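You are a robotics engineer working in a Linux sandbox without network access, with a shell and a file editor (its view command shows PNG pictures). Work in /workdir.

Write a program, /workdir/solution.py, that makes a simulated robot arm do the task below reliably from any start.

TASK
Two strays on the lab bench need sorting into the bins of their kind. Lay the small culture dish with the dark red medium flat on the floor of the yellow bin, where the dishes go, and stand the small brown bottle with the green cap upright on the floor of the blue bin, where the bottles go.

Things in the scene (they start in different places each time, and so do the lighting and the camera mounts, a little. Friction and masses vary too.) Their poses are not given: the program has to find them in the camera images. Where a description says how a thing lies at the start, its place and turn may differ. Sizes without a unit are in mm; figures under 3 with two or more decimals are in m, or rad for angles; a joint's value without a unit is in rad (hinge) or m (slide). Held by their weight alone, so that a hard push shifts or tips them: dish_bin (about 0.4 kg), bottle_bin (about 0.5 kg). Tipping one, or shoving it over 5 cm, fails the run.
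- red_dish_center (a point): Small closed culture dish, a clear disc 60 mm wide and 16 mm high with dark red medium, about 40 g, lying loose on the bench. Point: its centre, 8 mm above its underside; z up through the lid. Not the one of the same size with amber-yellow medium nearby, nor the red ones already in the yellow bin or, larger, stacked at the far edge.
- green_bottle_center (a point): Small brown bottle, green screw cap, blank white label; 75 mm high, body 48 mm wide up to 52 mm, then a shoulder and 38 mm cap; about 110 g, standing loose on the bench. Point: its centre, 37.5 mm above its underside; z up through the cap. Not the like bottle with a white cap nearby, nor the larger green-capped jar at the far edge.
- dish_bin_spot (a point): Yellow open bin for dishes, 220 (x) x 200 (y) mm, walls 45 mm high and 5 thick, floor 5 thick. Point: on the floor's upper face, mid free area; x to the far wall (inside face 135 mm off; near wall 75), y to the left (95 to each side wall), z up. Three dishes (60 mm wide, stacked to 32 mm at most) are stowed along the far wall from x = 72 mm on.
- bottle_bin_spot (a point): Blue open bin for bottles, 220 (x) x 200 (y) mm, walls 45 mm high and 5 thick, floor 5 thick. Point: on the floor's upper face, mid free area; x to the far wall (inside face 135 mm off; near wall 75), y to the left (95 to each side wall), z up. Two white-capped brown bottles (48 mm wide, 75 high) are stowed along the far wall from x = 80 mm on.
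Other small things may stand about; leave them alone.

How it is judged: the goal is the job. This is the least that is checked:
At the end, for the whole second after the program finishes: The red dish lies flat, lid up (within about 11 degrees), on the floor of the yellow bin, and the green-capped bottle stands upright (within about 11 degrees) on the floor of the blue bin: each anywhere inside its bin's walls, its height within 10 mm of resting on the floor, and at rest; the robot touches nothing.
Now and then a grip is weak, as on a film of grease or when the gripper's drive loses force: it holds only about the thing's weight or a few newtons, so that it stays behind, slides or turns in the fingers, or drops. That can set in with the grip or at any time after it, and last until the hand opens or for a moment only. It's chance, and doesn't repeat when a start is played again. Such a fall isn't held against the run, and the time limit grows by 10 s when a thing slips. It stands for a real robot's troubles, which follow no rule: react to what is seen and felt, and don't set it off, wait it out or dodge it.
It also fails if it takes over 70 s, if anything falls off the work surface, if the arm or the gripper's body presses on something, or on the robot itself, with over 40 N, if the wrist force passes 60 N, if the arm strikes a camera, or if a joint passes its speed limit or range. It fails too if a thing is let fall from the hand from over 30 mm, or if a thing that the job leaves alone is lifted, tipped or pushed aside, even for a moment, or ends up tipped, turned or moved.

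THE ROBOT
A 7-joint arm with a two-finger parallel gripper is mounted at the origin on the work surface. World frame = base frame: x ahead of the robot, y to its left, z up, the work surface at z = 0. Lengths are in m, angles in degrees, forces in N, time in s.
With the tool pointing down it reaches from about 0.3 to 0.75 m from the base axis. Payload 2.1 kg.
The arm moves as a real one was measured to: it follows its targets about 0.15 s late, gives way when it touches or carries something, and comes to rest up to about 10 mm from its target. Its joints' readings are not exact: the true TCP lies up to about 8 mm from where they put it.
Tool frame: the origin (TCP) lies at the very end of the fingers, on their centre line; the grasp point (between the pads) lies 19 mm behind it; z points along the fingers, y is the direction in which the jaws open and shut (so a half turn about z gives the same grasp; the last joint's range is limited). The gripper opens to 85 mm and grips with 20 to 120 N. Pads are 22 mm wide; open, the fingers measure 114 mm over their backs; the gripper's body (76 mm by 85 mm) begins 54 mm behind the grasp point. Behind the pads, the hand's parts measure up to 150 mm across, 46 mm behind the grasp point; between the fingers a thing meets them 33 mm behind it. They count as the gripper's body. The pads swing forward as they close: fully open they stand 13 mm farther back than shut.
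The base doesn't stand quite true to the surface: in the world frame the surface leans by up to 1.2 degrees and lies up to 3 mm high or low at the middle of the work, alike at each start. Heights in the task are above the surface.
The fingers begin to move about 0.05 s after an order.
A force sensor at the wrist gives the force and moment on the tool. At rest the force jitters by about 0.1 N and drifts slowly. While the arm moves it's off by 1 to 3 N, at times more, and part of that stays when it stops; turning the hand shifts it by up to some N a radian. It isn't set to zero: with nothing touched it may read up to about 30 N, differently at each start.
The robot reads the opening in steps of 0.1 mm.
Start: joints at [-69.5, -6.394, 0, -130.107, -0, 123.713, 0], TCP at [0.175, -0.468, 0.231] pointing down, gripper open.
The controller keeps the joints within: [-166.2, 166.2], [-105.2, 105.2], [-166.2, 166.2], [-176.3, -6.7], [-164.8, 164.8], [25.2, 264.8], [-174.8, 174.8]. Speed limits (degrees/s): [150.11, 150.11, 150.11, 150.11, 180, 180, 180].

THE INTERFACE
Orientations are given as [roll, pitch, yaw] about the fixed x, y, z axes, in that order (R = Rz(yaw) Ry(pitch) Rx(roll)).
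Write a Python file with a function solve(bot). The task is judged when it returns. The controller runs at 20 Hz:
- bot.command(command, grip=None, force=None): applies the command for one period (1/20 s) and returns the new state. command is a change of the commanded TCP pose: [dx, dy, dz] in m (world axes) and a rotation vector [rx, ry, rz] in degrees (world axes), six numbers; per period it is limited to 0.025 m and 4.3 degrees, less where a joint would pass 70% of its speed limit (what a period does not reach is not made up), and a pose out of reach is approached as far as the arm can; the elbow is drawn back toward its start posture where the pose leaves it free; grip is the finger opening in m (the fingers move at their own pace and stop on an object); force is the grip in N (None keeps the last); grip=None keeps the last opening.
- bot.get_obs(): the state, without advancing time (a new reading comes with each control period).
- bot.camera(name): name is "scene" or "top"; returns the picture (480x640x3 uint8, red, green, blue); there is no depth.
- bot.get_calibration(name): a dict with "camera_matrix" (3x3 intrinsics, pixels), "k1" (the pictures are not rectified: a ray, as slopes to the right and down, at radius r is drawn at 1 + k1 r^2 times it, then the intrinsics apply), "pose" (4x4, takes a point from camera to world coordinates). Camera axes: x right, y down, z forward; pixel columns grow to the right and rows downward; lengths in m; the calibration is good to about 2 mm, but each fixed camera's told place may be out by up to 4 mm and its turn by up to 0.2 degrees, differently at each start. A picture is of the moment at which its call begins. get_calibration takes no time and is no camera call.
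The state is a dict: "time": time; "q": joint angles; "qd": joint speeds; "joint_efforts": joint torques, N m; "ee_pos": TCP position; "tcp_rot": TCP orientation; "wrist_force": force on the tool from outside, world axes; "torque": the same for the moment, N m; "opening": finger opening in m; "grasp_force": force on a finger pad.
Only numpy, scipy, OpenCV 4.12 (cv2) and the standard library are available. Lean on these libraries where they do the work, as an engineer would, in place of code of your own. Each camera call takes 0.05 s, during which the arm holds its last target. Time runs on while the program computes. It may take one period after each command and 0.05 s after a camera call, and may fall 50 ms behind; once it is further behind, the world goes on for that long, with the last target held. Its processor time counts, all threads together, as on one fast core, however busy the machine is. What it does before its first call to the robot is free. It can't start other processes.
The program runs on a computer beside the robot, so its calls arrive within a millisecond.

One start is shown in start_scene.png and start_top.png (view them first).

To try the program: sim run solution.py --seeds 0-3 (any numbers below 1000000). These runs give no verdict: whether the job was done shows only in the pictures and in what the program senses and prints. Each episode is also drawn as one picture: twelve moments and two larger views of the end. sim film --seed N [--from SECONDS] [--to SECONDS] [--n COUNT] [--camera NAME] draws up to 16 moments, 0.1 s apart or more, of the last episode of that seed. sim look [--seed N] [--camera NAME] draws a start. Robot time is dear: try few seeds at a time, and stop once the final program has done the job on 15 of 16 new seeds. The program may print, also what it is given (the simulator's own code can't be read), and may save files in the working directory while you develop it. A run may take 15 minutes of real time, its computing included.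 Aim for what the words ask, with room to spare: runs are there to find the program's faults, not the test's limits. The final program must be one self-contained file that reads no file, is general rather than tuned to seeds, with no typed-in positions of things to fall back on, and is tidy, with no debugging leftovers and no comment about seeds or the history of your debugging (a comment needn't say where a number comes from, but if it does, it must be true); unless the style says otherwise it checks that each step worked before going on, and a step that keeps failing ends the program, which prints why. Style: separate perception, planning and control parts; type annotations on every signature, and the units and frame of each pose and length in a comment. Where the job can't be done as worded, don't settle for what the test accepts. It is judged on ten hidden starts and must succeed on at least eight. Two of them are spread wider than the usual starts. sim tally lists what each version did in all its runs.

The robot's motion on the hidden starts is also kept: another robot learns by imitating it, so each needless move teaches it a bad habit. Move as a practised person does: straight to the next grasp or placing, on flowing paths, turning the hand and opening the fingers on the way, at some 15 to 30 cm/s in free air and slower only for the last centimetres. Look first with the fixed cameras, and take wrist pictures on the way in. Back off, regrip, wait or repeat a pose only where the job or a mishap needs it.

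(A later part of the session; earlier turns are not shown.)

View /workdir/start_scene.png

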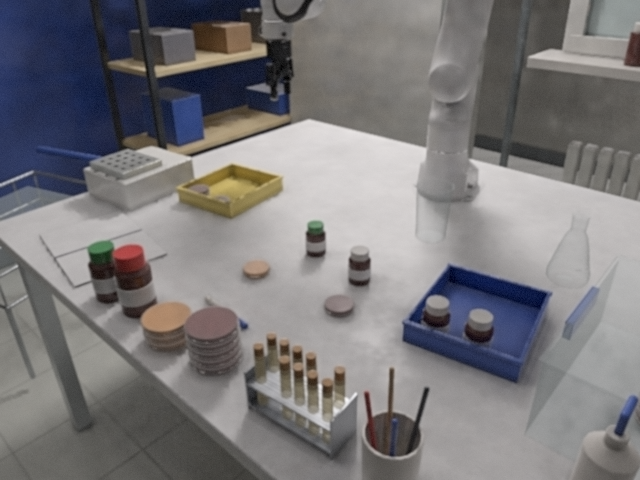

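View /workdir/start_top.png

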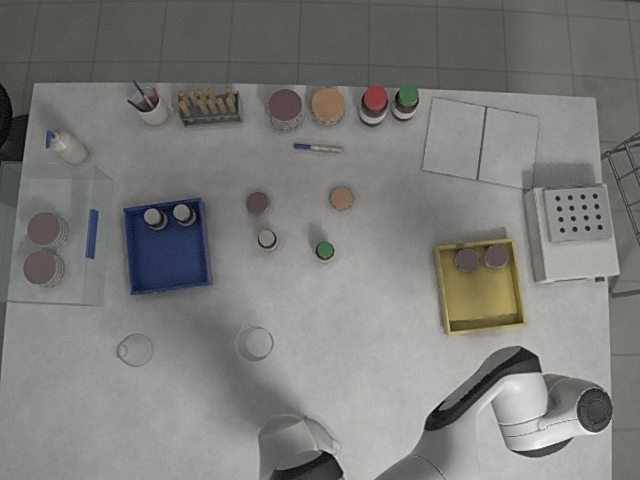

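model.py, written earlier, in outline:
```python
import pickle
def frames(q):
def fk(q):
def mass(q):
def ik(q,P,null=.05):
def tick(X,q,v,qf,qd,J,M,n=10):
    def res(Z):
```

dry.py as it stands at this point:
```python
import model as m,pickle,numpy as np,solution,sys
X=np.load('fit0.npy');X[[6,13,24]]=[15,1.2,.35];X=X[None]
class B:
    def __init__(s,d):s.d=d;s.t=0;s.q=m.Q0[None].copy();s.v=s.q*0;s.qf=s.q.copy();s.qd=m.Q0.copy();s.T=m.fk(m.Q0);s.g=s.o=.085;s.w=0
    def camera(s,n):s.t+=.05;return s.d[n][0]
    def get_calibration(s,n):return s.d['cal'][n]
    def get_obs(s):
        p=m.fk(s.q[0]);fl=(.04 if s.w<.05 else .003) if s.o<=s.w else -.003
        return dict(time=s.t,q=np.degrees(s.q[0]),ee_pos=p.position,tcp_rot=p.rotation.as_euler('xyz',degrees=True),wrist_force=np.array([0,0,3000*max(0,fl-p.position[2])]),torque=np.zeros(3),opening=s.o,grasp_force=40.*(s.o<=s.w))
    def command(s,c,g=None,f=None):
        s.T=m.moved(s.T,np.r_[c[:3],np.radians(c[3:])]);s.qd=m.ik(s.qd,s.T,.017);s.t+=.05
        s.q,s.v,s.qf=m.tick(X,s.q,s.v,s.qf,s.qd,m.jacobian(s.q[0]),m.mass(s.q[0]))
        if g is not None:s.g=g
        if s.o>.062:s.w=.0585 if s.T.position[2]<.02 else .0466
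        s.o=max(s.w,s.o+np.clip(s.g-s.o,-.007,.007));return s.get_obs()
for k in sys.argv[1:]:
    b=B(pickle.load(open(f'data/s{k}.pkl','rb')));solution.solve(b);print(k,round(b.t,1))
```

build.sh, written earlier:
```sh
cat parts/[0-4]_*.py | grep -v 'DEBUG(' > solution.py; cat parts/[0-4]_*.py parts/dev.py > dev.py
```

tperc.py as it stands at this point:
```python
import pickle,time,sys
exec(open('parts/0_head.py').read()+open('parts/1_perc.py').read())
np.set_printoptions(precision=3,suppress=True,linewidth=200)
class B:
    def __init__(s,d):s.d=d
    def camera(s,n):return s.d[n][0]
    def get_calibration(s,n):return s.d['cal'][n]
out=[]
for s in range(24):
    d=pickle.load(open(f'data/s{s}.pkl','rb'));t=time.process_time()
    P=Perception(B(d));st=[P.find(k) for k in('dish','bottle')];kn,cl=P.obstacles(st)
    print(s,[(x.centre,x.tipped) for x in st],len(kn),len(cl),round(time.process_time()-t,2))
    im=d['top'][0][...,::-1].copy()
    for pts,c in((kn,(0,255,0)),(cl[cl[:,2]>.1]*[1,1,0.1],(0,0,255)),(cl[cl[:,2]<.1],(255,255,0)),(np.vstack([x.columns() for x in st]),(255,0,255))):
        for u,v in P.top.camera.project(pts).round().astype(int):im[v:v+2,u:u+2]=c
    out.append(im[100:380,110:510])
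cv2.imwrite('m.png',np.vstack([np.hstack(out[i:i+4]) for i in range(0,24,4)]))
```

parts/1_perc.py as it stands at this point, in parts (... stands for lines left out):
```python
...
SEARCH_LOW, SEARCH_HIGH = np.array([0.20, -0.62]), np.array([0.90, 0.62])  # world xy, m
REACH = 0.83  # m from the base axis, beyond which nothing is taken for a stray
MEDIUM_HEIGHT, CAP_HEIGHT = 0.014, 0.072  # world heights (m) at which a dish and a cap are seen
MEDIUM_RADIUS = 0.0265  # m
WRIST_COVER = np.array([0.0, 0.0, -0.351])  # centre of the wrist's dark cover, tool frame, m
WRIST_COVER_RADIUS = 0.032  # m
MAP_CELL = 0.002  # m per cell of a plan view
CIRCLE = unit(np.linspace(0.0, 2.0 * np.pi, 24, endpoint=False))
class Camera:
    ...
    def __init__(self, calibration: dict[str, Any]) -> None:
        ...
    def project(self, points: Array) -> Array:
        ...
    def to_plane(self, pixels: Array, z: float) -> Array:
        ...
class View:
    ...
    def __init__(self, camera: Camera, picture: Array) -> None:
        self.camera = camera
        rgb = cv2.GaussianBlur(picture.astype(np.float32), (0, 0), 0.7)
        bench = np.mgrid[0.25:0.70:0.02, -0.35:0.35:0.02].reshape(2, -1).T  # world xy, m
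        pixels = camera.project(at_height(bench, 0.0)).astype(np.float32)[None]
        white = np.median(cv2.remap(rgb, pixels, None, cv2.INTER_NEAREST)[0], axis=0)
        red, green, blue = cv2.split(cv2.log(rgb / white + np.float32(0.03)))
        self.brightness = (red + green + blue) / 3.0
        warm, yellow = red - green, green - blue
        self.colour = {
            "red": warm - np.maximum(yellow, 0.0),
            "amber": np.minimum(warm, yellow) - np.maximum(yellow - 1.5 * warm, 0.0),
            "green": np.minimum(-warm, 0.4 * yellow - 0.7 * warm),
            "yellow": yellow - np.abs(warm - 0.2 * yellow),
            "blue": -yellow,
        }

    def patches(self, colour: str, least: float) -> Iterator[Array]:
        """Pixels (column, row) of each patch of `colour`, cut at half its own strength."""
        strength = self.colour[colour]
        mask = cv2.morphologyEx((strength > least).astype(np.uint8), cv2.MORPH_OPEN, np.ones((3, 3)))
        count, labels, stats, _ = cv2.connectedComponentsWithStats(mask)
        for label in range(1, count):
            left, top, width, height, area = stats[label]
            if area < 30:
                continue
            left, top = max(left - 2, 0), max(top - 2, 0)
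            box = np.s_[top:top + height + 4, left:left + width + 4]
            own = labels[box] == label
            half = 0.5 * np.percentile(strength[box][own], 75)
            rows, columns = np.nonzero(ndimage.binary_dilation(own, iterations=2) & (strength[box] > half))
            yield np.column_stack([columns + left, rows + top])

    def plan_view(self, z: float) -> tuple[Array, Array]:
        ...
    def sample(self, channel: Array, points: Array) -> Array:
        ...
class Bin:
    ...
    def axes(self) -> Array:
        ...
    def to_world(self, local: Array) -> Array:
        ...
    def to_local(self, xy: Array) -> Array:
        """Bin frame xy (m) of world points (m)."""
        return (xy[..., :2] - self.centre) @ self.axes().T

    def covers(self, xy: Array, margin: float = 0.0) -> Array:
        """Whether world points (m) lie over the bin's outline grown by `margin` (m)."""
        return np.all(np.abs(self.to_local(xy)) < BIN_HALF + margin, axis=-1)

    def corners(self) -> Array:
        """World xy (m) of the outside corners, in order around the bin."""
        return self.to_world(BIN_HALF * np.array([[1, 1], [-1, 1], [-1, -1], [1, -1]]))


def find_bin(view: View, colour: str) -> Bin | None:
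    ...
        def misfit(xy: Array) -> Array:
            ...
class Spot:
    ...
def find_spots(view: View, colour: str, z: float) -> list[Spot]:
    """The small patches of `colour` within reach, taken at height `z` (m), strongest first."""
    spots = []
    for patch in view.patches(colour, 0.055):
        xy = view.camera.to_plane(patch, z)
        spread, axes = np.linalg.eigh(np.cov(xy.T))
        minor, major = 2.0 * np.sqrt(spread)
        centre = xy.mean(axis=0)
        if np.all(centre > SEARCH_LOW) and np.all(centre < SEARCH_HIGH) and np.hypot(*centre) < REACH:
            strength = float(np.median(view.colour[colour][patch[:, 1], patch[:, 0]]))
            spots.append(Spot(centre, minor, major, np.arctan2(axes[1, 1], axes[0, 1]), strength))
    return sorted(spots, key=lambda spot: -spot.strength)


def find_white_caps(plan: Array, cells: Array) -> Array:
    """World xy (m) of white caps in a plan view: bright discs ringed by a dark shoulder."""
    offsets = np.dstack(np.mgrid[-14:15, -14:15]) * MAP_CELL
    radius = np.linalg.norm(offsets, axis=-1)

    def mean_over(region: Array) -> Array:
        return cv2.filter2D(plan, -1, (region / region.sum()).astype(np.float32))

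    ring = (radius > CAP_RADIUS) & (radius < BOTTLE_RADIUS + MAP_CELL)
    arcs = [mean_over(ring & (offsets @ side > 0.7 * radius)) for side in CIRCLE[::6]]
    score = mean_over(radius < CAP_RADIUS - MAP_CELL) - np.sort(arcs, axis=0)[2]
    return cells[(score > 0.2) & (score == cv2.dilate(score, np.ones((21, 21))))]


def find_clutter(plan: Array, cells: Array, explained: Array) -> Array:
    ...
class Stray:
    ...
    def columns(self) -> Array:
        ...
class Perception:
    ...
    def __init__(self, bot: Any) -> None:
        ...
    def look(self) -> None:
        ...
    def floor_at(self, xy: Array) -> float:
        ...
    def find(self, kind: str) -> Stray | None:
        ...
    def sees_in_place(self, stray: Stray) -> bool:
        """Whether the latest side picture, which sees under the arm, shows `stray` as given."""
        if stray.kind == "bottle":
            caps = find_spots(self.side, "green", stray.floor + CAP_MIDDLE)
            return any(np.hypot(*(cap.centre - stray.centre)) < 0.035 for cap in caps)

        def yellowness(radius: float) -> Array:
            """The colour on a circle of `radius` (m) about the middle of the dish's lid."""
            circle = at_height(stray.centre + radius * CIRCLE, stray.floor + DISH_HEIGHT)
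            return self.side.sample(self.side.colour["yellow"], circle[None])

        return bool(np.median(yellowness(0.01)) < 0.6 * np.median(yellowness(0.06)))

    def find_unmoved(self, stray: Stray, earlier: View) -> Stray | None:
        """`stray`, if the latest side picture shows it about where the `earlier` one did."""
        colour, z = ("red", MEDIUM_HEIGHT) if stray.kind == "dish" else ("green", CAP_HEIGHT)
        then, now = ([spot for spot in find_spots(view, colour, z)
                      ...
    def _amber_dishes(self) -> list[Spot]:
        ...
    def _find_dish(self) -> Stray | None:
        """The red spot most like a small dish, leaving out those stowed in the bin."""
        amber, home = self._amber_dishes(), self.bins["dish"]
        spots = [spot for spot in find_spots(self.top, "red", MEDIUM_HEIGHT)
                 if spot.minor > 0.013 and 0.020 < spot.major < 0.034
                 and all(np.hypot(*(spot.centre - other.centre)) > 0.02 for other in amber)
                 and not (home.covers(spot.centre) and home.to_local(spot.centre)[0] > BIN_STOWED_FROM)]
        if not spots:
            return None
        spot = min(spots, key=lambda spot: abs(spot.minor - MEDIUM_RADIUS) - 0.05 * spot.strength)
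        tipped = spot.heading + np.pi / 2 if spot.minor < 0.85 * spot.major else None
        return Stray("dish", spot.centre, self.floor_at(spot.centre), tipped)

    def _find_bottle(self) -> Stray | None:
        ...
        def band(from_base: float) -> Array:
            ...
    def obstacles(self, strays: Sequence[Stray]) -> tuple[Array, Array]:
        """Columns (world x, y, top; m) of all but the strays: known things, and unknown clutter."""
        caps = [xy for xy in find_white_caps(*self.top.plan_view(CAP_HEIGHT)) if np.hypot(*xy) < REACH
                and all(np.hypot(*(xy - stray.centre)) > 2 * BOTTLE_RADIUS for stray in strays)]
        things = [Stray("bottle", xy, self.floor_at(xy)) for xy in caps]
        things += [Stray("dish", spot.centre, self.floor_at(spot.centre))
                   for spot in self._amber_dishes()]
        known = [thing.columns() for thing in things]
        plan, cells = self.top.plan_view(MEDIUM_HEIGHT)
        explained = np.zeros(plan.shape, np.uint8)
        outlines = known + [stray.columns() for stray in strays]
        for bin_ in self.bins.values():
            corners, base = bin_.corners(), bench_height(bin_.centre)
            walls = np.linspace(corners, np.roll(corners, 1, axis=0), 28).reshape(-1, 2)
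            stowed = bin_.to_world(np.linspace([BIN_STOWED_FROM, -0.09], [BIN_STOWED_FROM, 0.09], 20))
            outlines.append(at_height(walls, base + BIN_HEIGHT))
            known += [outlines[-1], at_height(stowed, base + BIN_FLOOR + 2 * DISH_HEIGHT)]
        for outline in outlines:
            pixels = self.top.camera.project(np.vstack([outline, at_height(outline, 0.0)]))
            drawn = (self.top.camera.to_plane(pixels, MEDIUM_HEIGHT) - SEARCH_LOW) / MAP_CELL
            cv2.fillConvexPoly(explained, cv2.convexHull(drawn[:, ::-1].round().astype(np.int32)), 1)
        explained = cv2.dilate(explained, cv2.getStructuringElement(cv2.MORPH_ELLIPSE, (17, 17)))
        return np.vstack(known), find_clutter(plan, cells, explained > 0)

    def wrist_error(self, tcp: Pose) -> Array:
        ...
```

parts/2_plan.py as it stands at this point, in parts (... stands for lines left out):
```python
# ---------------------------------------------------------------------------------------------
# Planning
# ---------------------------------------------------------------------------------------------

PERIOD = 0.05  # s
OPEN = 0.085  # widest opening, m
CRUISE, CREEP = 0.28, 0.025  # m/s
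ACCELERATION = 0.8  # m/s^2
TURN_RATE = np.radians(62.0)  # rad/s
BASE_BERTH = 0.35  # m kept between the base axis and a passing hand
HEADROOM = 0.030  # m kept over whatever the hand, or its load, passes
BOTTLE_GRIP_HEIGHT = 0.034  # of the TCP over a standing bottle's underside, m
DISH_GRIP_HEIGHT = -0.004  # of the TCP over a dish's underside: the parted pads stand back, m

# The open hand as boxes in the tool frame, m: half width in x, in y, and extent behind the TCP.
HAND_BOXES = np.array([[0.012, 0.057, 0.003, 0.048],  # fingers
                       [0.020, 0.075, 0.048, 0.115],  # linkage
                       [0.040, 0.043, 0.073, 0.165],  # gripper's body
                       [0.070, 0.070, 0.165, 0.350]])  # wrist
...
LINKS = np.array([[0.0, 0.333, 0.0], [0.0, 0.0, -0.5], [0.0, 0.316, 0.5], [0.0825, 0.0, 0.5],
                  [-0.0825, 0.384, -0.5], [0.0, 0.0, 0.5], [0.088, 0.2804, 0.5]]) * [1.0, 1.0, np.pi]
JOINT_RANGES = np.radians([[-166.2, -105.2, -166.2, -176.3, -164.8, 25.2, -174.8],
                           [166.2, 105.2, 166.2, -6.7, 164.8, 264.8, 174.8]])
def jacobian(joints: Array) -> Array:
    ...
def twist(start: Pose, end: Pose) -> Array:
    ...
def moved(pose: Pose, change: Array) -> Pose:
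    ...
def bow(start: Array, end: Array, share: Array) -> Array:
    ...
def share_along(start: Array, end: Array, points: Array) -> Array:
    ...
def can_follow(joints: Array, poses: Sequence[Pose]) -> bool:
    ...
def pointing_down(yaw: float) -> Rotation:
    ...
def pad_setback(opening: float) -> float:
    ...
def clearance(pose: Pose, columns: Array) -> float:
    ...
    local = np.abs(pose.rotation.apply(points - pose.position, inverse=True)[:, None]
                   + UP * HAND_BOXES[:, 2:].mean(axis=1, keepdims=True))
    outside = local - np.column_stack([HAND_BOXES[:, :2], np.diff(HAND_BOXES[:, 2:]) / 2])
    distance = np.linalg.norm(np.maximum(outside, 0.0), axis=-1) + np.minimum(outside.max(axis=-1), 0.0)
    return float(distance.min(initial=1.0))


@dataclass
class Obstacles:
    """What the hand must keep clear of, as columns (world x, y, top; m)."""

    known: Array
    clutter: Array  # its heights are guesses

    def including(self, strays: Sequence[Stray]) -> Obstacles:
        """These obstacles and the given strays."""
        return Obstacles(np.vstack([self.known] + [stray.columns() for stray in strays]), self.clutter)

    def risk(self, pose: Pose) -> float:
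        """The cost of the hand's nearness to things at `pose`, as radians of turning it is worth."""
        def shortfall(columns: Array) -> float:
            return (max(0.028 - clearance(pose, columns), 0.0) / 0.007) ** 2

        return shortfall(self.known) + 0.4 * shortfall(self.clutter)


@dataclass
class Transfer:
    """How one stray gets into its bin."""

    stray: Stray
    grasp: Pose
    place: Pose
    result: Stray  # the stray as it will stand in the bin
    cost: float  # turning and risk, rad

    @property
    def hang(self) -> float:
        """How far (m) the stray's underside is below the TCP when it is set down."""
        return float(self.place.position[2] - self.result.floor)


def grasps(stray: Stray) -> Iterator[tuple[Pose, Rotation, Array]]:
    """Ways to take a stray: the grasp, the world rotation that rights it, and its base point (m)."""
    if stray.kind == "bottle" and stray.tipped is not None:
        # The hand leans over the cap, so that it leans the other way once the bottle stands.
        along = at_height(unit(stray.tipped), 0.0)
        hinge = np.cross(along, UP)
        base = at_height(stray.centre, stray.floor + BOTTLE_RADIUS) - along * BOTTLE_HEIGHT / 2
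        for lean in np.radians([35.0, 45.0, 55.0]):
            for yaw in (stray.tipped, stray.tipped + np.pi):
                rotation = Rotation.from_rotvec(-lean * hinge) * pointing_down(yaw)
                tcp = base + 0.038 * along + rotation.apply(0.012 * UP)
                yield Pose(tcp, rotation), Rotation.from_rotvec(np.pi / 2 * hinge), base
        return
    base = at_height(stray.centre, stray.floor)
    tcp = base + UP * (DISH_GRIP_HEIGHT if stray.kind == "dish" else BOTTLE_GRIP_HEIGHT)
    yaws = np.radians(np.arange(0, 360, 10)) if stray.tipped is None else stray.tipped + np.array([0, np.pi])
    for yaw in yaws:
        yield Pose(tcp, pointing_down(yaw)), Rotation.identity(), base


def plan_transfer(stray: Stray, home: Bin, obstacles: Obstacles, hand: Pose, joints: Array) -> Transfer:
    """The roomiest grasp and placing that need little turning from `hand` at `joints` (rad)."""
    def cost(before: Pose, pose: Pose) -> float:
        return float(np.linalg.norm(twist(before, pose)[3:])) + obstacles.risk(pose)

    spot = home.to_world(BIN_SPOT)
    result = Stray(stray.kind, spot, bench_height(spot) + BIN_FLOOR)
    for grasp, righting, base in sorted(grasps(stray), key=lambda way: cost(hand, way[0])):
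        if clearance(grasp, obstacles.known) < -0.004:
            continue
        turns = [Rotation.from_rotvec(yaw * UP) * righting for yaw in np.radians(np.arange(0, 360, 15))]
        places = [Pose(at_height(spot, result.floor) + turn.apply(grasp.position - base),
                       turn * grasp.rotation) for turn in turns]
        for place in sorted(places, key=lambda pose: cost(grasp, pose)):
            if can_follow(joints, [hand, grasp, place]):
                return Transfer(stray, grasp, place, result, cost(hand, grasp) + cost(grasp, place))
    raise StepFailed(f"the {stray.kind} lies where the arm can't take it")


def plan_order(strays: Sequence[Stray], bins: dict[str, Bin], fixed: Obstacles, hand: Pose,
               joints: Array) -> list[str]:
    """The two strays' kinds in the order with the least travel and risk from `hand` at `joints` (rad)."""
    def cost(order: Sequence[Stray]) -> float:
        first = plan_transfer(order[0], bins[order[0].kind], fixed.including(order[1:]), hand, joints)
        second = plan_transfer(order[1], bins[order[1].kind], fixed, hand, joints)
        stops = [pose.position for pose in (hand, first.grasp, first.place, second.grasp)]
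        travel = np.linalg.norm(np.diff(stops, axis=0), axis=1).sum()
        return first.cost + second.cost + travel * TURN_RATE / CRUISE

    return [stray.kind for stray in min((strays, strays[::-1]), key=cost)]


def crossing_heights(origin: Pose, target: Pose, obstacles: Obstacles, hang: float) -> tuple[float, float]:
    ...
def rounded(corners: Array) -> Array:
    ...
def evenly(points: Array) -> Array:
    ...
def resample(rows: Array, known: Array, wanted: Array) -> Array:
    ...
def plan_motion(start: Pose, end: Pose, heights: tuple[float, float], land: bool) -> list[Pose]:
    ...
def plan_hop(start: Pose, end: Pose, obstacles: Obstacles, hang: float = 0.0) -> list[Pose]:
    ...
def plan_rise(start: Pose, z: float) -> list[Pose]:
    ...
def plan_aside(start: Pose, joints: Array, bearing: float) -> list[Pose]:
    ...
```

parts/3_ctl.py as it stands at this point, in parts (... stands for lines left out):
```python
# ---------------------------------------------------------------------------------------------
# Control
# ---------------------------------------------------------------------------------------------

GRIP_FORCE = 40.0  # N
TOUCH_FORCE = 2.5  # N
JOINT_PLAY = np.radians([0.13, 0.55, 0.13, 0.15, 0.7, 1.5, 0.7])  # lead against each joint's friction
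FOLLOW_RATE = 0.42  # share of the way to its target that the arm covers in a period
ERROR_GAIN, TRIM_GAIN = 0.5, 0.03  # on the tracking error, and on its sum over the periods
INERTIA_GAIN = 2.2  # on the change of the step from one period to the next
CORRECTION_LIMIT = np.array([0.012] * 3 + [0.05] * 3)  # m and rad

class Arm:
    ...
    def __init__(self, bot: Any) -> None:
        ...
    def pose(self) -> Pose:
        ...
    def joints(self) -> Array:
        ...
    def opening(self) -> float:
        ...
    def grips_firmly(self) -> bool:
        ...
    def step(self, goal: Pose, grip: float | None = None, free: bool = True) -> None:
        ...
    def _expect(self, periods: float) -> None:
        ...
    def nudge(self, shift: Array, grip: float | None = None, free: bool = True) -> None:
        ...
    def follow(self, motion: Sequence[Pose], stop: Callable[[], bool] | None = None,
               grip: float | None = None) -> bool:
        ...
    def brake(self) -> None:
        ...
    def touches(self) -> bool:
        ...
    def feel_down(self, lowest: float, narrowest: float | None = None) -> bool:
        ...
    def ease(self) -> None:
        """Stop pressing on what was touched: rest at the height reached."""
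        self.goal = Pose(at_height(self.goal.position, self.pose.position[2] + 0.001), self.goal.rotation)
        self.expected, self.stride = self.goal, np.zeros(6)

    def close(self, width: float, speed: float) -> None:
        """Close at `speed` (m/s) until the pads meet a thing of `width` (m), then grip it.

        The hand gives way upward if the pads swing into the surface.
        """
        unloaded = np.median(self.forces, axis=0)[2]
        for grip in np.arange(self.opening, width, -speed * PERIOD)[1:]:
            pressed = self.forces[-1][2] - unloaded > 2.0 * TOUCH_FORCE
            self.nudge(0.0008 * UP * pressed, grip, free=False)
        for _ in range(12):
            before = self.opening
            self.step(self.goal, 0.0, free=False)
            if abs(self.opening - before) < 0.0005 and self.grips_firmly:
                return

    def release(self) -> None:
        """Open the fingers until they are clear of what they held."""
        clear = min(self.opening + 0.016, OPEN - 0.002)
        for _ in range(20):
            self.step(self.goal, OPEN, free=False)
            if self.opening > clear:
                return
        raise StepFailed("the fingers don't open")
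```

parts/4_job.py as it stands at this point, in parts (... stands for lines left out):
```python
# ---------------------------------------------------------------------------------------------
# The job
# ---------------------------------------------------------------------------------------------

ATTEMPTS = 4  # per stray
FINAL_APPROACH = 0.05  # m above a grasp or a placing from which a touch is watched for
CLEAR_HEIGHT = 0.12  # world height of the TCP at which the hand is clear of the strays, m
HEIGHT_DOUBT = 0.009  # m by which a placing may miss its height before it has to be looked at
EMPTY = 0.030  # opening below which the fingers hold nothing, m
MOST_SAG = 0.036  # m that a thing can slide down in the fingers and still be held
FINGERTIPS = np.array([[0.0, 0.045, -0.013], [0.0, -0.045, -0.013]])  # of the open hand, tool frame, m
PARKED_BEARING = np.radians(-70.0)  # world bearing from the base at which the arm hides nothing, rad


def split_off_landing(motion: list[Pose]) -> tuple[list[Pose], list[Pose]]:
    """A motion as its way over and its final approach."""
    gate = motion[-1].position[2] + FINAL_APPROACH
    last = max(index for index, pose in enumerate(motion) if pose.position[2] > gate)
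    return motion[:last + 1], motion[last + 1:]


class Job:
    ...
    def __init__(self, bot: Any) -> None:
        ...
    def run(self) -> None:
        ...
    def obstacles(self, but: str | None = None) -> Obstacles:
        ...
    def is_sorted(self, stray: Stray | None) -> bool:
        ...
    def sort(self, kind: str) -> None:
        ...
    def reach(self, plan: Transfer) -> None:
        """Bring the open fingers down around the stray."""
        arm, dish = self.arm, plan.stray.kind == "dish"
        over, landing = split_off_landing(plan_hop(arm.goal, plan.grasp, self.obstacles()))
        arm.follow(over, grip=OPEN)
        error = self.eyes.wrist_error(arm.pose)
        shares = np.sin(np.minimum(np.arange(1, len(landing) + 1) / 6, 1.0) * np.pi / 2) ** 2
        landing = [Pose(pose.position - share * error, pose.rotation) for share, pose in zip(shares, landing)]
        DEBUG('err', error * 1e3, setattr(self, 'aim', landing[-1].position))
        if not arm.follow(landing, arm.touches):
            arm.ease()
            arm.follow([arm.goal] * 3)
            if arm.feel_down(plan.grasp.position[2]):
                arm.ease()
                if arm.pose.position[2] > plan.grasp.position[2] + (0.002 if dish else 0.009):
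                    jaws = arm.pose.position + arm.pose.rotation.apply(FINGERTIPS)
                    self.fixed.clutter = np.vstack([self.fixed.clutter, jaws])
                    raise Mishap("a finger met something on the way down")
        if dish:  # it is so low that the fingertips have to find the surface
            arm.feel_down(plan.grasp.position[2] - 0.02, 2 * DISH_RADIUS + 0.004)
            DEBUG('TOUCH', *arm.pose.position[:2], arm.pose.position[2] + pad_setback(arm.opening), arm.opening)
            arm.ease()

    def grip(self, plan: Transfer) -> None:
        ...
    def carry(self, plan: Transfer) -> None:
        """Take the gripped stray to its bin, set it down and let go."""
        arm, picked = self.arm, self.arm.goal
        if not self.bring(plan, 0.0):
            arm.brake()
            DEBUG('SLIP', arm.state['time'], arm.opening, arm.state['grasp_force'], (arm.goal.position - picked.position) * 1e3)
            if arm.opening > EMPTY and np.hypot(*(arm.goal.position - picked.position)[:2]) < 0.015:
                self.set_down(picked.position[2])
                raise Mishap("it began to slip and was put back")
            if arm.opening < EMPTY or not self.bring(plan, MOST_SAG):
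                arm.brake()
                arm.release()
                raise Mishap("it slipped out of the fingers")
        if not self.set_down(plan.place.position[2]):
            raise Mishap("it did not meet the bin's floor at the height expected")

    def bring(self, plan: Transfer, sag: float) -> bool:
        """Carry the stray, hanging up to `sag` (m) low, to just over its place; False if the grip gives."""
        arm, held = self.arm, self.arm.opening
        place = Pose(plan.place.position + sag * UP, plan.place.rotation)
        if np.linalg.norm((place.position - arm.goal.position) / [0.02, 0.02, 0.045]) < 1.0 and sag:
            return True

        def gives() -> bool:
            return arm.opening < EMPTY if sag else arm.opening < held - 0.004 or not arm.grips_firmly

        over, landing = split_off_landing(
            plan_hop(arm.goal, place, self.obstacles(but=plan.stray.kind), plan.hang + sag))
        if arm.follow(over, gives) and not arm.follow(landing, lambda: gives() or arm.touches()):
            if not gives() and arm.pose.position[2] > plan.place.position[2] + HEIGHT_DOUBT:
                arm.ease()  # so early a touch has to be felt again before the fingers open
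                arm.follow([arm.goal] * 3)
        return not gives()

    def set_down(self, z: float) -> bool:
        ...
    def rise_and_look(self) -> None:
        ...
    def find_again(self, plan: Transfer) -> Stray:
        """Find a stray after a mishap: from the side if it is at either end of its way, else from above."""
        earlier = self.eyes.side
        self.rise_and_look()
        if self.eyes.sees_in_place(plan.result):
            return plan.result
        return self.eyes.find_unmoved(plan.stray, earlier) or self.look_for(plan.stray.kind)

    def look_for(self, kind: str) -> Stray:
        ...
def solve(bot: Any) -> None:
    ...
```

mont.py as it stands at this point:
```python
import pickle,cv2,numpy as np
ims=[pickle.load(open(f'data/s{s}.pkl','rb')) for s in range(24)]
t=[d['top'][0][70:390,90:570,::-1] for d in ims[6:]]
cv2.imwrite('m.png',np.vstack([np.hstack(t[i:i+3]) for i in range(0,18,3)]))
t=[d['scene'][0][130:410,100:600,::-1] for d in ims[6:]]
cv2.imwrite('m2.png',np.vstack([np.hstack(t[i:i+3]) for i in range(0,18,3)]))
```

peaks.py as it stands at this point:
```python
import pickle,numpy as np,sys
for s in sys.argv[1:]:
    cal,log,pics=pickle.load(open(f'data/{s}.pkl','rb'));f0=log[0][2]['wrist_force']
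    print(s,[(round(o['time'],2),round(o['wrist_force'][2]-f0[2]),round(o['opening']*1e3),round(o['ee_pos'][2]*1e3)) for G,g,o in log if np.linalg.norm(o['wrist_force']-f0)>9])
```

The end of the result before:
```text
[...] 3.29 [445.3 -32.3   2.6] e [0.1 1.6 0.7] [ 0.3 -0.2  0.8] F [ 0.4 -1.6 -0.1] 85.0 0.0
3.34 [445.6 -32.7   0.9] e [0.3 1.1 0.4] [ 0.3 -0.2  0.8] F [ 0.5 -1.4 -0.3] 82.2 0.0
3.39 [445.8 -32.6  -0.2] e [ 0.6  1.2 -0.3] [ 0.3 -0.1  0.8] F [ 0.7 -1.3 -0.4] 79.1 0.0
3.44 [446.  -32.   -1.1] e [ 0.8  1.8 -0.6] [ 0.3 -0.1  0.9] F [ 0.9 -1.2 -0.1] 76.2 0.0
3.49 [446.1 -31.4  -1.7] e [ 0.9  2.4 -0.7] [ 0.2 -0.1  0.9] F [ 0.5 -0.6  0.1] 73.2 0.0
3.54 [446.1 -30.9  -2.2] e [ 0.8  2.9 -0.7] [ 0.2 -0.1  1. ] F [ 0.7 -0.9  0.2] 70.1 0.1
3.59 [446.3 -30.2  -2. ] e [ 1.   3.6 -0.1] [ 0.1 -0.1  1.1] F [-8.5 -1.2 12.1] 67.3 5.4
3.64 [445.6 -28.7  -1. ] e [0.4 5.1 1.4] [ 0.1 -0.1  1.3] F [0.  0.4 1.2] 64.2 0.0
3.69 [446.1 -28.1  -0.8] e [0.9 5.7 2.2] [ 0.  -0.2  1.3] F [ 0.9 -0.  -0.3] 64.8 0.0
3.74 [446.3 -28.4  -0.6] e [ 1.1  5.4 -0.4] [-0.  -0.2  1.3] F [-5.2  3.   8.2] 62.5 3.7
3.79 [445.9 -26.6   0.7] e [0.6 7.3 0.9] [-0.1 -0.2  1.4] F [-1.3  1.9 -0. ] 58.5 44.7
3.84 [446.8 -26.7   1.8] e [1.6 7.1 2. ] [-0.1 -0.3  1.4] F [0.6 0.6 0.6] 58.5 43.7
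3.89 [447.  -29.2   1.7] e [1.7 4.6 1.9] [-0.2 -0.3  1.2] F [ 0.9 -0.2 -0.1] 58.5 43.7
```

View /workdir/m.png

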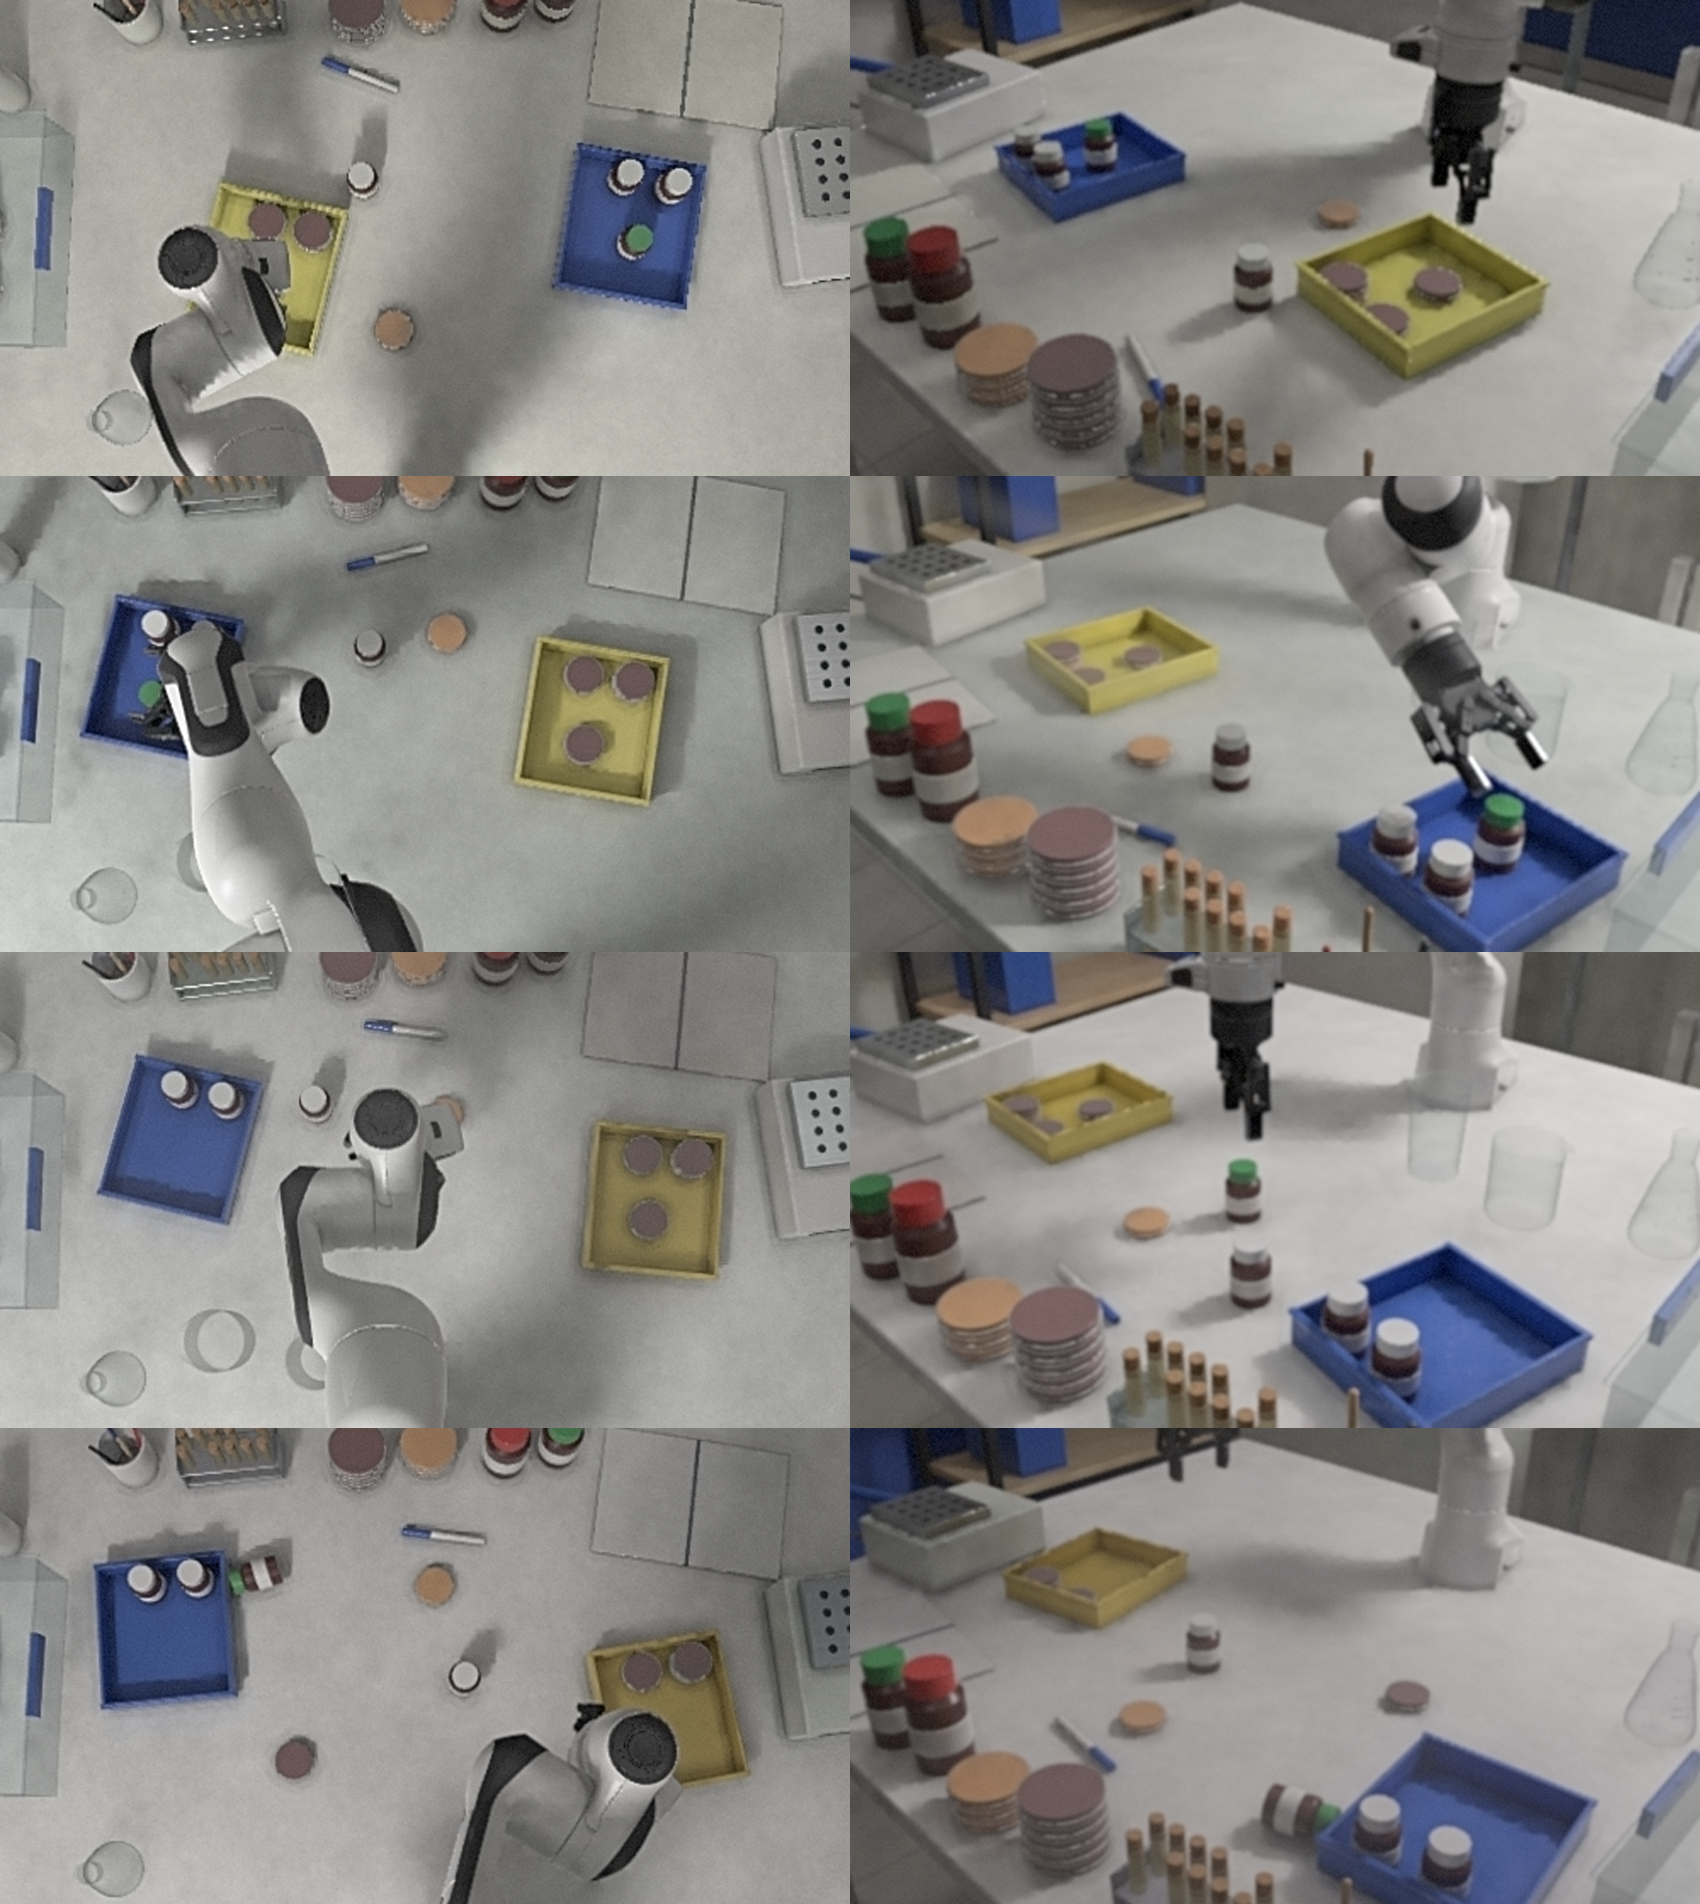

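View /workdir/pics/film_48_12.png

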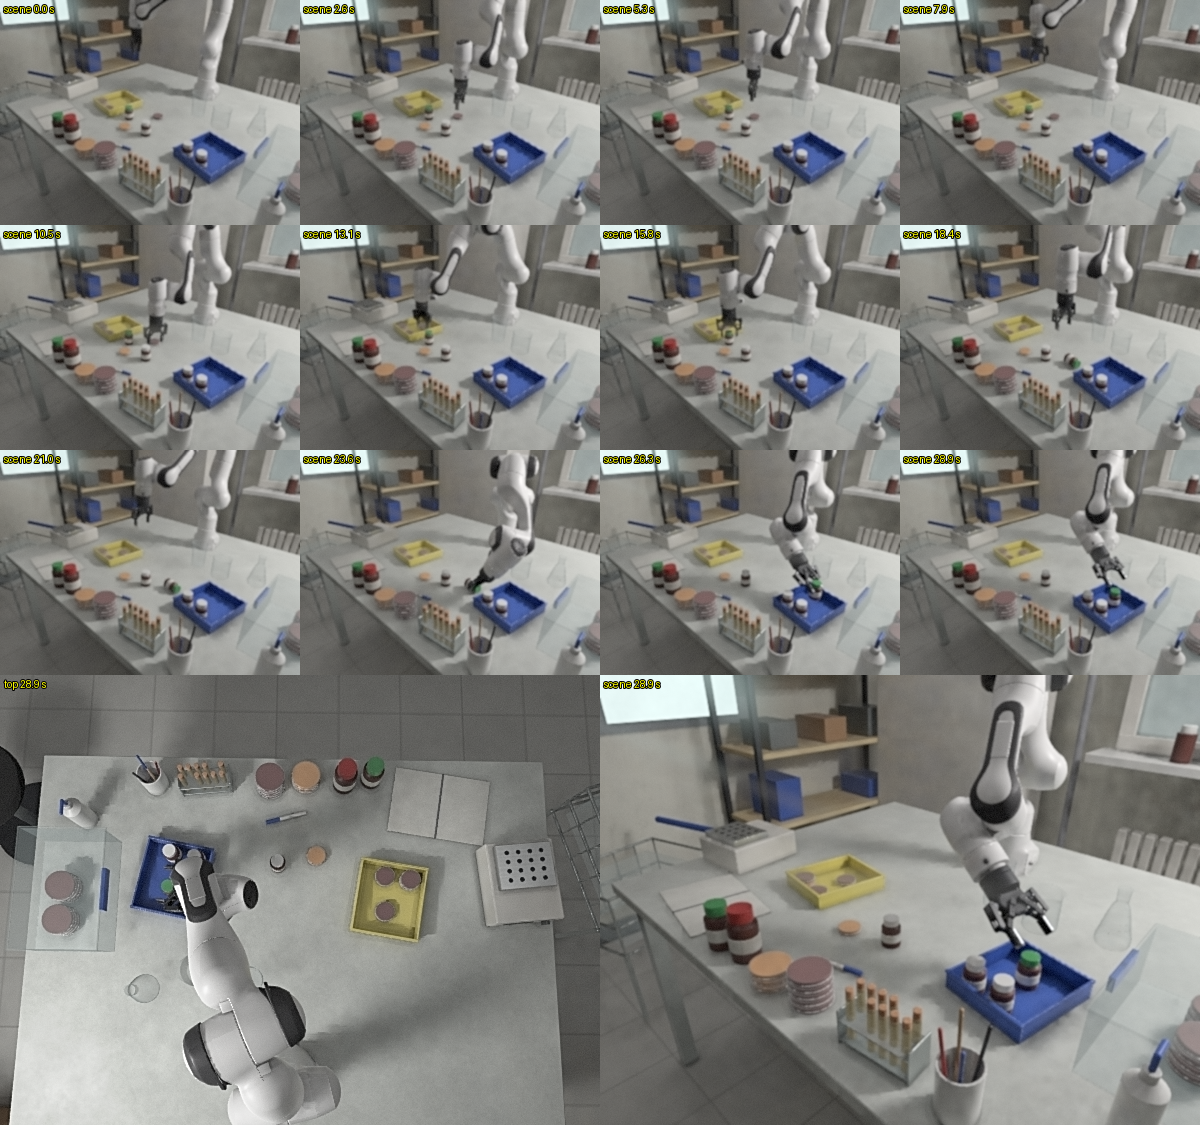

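```bash
cd /workdir; python3 - <<'E'
def sub(s,a,b):
    assert a in s,a
    return s.replace(a,b)
s=open('parts/1_perc.py').read()
s=sub(s,"0.4 * yellow - 0.7 * warm","(yellow - warm) / 2.0")
s=sub(s,"return any(np.hypot(*(cap.centre - stray.centre)) < 0.035 for cap in caps)",
"""return any(np.hypot(*(cap.centre - stray.centre)) < 0.035 and 0.012 < cap.minor < 0.028
                       and cap.strength > 0.09 for cap in caps)""")
s=sub(s,"""            rows, columns = np.nonzero(ndimage.binary_dilation(own, iterations=2) & (strength[box] > half))
""","""            pieces, _ = ndimage.label(ndimage.binary_dilation(own, iterations=2) & (strength[box] > half))
            rows, columns = np.nonzero(pieces == np.bincount(pieces[pieces > 0]).argmax())
""")
s=sub(s,"minor, major = 2.0 * np.sqrt(spread)","minor, major = 2.0 * np.sqrt(np.abs(spread))")
s=sub(s,"np.cov(xy.T)","np.cov(xy.T, bias=True)")
s=sub(s,"""        return bool(np.median(yellowness(0.01)) < 0.6 * np.median(yellowness(0.06)))""",
"""        lid, floor = np.median(yellowness(0.01)), np.median(yellowness(0.06))
        return bool(floor > 0.08 and lid < 0.5 * floor)""")
open('parts/1_perc.py','w').write(s)

s=open('parts/2_plan.py').read()
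s=sub(s,"0.28, 0.025","0.28, 0.02")
s=sub(s,"DISH_GRIP_HEIGHT = -0.004","DISH_GRIP_HEIGHT = -0.002")
a=s.index('def grasps(');b=s.index('def plan_order')
s=s[:a]+'''@dataclass
class Grasp:
    """A way to take a stray."""

    pose: Pose
    righting: Rotation | None  # world rotation that makes the stray upright; None: it stays on its side
    foot: Array  # world point (m) of the stray that will come to rest on the bin's spot


def grasps(stray: Stray) -> Iterator[Grasp]:
    """All ways to take a stray."""
    foot = at_height(stray.centre, stray.floor)
    yaws = np.radians(np.arange(0, 360, 10)) if stray.tipped is None else stray.tipped + np.array([0, np.pi])
    for yaw in yaws:
        if stray.kind == "dish" or stray.tipped is None:
            tcp = foot + UP * (DISH_GRIP_HEIGHT if stray.kind == "dish" else BOTTLE_GRIP_HEIGHT)
            yield Grasp(Pose(tcp, pointing_down(yaw)), Rotation.identity(), foot)
            continue
        # A fallen bottle: the hand leans over the cap, and so leans the other way once the bottle stands.
        middle, along = foot + UP * BOTTLE_RADIUS, at_height(unit(stray.tipped), 0.0)
        hinge = np.cross(along, UP)
        for lean in np.radians([35.0, 45.0, 55.0]):
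            rotation = Rotation.from_rotvec(-lean * hinge) * pointing_down(yaw)
            yield Grasp(Pose(middle + rotation.apply(0.012 * UP), rotation),
                        Rotation.from_rotvec(np.pi / 2 * hinge), middle - along * BOTTLE_HEIGHT / 2)
        # Without room for that, it is first laid in the bin with its cap toward the robot.
        yield Grasp(Pose(middle - 0.012 * UP, pointing_down(yaw)), None, foot)


def plan_transfer(stray: Stray, home: Bin, obstacles: Obstacles, hand: Pose, joints: Array) -> Transfer:
    """The roomiest grasp and placing that need little turning from `hand` at `joints` (rad)."""
    def cost(before: Pose, pose: Pose) -> float:
        return float(np.linalg.norm(twist(before, pose)[3:])) + obstacles.risk(pose)

    spot = home.to_world(BIN_SPOT)
    floor = bench_height(spot) + BIN_FLOOR
    for grasp in sorted(grasps(stray), key=lambda way: cost(hand, way.pose) + 8.0 * (way.righting is None)):
        if clearance(grasp.pose, obstacles.known) < -0.004:
            continue
        if grasp.righting is None:
            result = Stray(stray.kind, spot, floor, home.yaw + np.pi)
            turns = [Rotation.from_rotvec((result.tipped - stray.tipped) * UP)]
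        else:
            result = Stray(stray.kind, spot, floor)
            turns = Rotation.from_rotvec(np.outer(np.radians(np.arange(0, 360, 15)), UP)) * grasp.righting
        places = [Pose(at_height(spot, floor) + turn.apply(grasp.pose.position - grasp.foot),
                       turn * grasp.pose.rotation) for turn in turns]
        for place in sorted(places, key=lambda pose: cost(grasp.pose, pose)):
            if clearance(place, obstacles.known) > -0.004 and can_follow(joints, [hand, grasp.pose, place]):
                total = cost(hand, grasp.pose) + cost(grasp.pose, place)
                return Transfer(stray, grasp.pose, place, result, total)
    raise StepFailed(f"the {stray.kind} lies where the arm can't take it")


'''+s[b:]
s=sub(s,'''        first = plan_transfer(order[0], bins[order[0].kind], fixed.including(order[1:]), hand, joints)
''','''        try:
            first = plan_transfer(order[0], bins[order[0].kind], fixed.including(order[1:]), hand, joints)
        except StepFailed:  # the other stray is in the way
            return np.inf
''')
open('parts/2_plan.py','w').write(s)

s=open('parts/1_perc.py').read()
s=sub(s,'''                and all(np.hypot(*(xy - stray.centre)) > 2 * BOTTLE_RADIUS for stray in strays)]''',
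'''                and all(np.hypot(*(xy - stray.centre)) > 2 * BOTTLE_RADIUS for stray in strays)
                and not any(bin_.covers(xy) and not bin_.stows(xy) for bin_ in self.bins.values())]''')
s=sub(s,"not (home.covers(spot.centre) and home.to_local(spot.centre)[0] > BIN_STOWED_FROM)","not home.stows(spot.centre)")
s=sub(s,'''    def corners(''','''    def stows(self, xy: Array) -> bool:
        """Whether a world point (m) lies in the part of the bin where things are stowed."""
        return bool(self.covers(xy) and self.to_local(xy)[0] > BIN_STOWED_FROM)

    def corners(''')
s=sub(s,'''    score = mean_over(radius < CAP_RADIUS - MAP_CELL) - np.sort(arcs, axis=0)[2]
    return cells[(score > 0.2) & (score == cv2.dilate(score, np.ones((21, 21))))]''','''    shoulder = np.sort(arcs, axis=0)[2]  # the cap may hide one of the four arcs
    score = mean_over(radius < CAP_RADIUS - MAP_CELL) - shoulder
    return cells[(score > 0.2) & (shoulder < 0.1) & (score == cv2.dilate(score, np.ones((21, 21))))]''')
open('parts/1_perc.py','w').write(s)

s=open('parts/3_ctl.py').read()
s=sub(s,"[2] + 0.001)","[2] + 0.0015)")
s=sub(s,"for _ in range(12):","for _ in range(8):")
s=sub(s,'''    def release(''','''    def still_holds(self) -> bool:
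        """Whether the closing fingers come to rest on something."""
        while self.opening > EMPTY:
            before = self.opening
            self.step(self.goal)
            if self.opening > before - 0.001:
                return True
        return False

    def release(''')
s=sub(s,"TOUCH_FORCE = ","EMPTY = 0.030  # opening below which the fingers hold nothing, m\nTOUCH_FORCE = ")
open('parts/3_ctl.py','w').write(s)

s=open('parts/4_job.py').read()
s=sub(s,"EMPTY = 0.030  # opening below which the fingers hold nothing, m\n","")
s=sub(s,"last = max(index for index, pose in enumerate(motion) if pose.position[2] > gate)","last = max((index for index, pose in enumerate(motion) if pose.position[2] > gate), default=0)")
s=sub(s,"(0.002 if dish else 0.009)","(0.0 if dish else 0.009)")
s=sub(s,"            if arm.opening > EMPTY and np","            holds = arm.still_holds()\n            if holds and np")
s=sub(s,"""            if arm.opening < EMPTY or not self.bring(plan, MOST_SAG):
                arm.brake()
""","""            if not (holds and self.bring(plan, MOST_SAG)):
""")
s=sub(s,"""        if not self.bring(plan, 0.0):
            arm.brake()
""","""        if not self.bring(plan, 0.0):
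""")
s=sub(s,"""        return not gives()
""","""        if gives():
            arm.brake()
            return False
        return True
""")
s=sub(s,'''        if np.linalg.norm((place.position - arm.goal.position) / [0.02, 0.02, 0.045]) < 1.0 and sag:
            return True
''','''        way = place.position - arm.goal.position
        if sag and np.hypot(*way[:2]) < 0.02 and way[2] > -0.03 and np.linalg.norm(twist(arm.goal, place)[3:]) < 0.1:
            return True  # it is there already
''')
s=sub(s,'''        way = place.position - arm.goal.position
        if sag and np.hypot(*way[:2]) < 0.02 and way[2] > -0.03 and np.linalg.norm(twist(arm.goal, place)[3:]) < 0.1:''','''        way = twist(arm.goal, place)
        if sag and np.hypot(*way[:2]) < 0.02 and way[2] > -0.03 and np.linalg.norm(way[3:]) < 0.1:''')
s=sub(s,'''            raise Mishap("it did not meet the bin's floor at the height expected")
''','''            raise Mishap("it did not meet the bin's floor at the height expected")
        if plan.result.tipped is not None:
            raise Mishap("it still lies on its side")
''')
s=sub(s,"if self.eyes.sees_in_place(plan.result):","if plan.result.tipped is None and self.eyes.sees_in_place(plan.result):")
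s=sub(s,"ATTEMPTS = 4","ATTEMPTS = 5")
open('parts/4_job.py','w').write(s)
E
sh build.sh
cat > tsee.py <<'E'
from model import *
import glob
class B:
    def __init__(s,cal,p):s.cal=cal;s.p=list(p)
    def camera(s,n):return s.p.pop(0)
    def get_calibration(s,n):return s.cal[n]
def rep(P):
    o=[]
    for k,b in P.bins.items():
        xy=b.to_world(BIN_SPOT);st=Stray(k,xy,P.floor_at(xy));o.append(P.sees_in_place(st))
        if k=='dish':o+=[round(float(np.median(P.side.sample(P.side.colour[c],at_height(xy+r*CIRCLE,st.floor+.016)[None]))),2) for c,r in(('yellow',.01),('yellow',.06),('red',.01))]
    return o
for s in range(24):
    d=pickle.load(open(f'data/s{s}.pkl','rb'));P=Perception(B(d['cal'],[d['top'][0],d['scene'][0]]));st=[P.find(k) for k in P.bins]
    caps=[c for c in find_white_caps(*P.top.plan_view(CAP_HEIGHT)) if .3<c[0]<.78 and abs(c[1])<.5 and not any(b.covers(c) for b in P.bins.values())]
    g=find_spots(P.top,'green',.072)[0]
    print(s,rep(P),[x.tipped for x in st],P.sees_in_place(st[1]),round(g.minor/g.major,2),len(caps),[(b.centre*1e3).round().tolist() for b in P.bins.values()])
for s in 'r0 r1 r2 r3 r4 r5 r6 r7 r8 r9 r10 r16 i11 i12 i13 i14'.split():
    cal,log,p=pickle.load(open(f'data/{s}.pkl','rb'));P=Perception(B(cal,[x[2] for x in p[:2]+p[-2:]]));P.look();print(s,rep(P))
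E
python3 tsee.py; python3 dry.py 3
```

```text
0 [False, 0.06, 0.12, -0.05, False] [None, None] True 0.98 1 [[516.0, 346.0], [545.0, -300.0]]
1 [False, 0.54, 0.59, -0.59, False] [None, None] True 0.88 1 [[496.0, -378.0], [478.0, 399.0]]
2 [False, 0.43, 0.48, -0.34, False] [None, None] True 0.94 1 [[600.0, 345.0], [536.0, -383.0]]
3 [False, 0.52, 0.57, -0.41, False] [None, None] True 0.96 1 [[464.0, -339.0], [566.0, 294.0]]
4 [False, 0.32, 0.36, -0.28, False] [None, None] True 0.91 1 [[547.0, 296.0], [461.0, -219.0]]
5 [False, 0.57, 0.58, -0.45, False] [None, None] True 0.92 2 [[475.0, -399.0], [550.0, 277.0]]
6 [False, 0.43, 0.44, -0.36, False] [None, None] True 0.91 1 [[614.0, 351.0], [499.0, -253.0]]
7 [False, 0.42, 0.43, -0.42, False] [None, None] True 0.86 1 [[510.0, -217.0], [589.0, 247.0]]
8 [False, 0.13, 0.15, -0.13, False] [None, None] True 0.88 1 [[416.0, 322.0], [496.0, -347.0]]
9 [False, 0.65, 0.67, -0.52, False] [None, None] True 0.93 1 [[462.0, -238.0], [629.0, 250.0]]
10 [False, 0.29, 0.33, -0.35, False] [None, None] True 0.92 1 [[517.0, 232.0], [464.0, -254.0]]
11 [False, 0.39, 0.42, -0.46, False] [None, None] True 0.91 3 [[450.0, 211.0], [509.0, -350.0]]
12 [False, 0.48, 0.5, -0.47, False] [None, None] True 0.92 1 [[497.0, -290.0], [554.0, 361.0]]
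13 [False, 0.57, 0.58, -0.48, False] [None, None] True 0.94 2 [[486.0, -391.0], [596.0, 339.0]]
14 [False, 0.45, 0.43, -0.35, False] [None, None] True 0.99 1 [[460.0, -398.0], [587.0, 369.0]]
15 [False, 0.48, 0.51, -0.5, False] [None, None] True 0.94 1 [[658.0, 331.0], [543.0, -384.0]]
16 [False, 0.53, 0.61, -0.54, False] [None, None] True 0.96 1 [[409.0, -249.0], [565.0, 283.0]]
17 [False, 0.26, 0.26, -0.21, False] [None, None] True 0.94 1 [[465.0, 277.0], [493.0, -445.0]]
18 [False, 0.48, 0.5, -0.49, False] [None, None] True 0.86 1 [[536.0, -275.0], [576.0, 392.0]]
19 [False, 0.51, 0.52, -0.41, False] [None, None] True 0.94 1 [[399.0, -307.0], [571.0, 339.0]]
20 [False, 0.51, 0.63, -0.46, False] [None, None] True 0.91 1 [[455.0, -343.0], [580.0, 228.0]]
21 [False, 0.22, 0.26, -0.17, False] [None, None] True 0.93 1 [[573.0, 316.0], [465.0, -195.0]]
22 [False, 0.3, 0.33, -0.24, False] [None, None] True 0.92 1 [[545.0, -303.0], [554.0, 361.0]]
23 [False, 0.21, 0.24, -0.17, False] [None, None] True 0.94 1 [[461.0, 357.0], [473.0, -335.0]]
r0 [True, -0.07, 0.13, 0.04, True]
r1 [True, 0.24, 0.61, -0.19, True]
r2 [True, -0.12, 0.47, 0.11, True]
r3 [True, -0.12, 0.58, 0.11, True]
r4 [True, -0.1, 0.37, 0.09, True]
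r5 [True, -0.1, 0.56, 0.1, True]
r6 [True, -0.13, 0.46, 0.12, True]
r7 [True, -0.1, 0.45, 0.1, True]
r8 [True, -0.06, 0.15, 0.02, True]
r9 [True, -0.01, 0.62, 0.02, True]
r10 [True, -0.08, 0.34, 0.05, True]
r16 [True, 0.28, 0.6, -0.22, True]
i11 [True, -0.22, 0.44, 0.15, True]
i12 [True, 0.0, 0.46, 0.02, True]
i13 [True, -0.05, 0.57, 0.06, False]
i14 [False, 0.44, 0.44, -0.35, False]
Both strays are in their bins.
3 35.4
```

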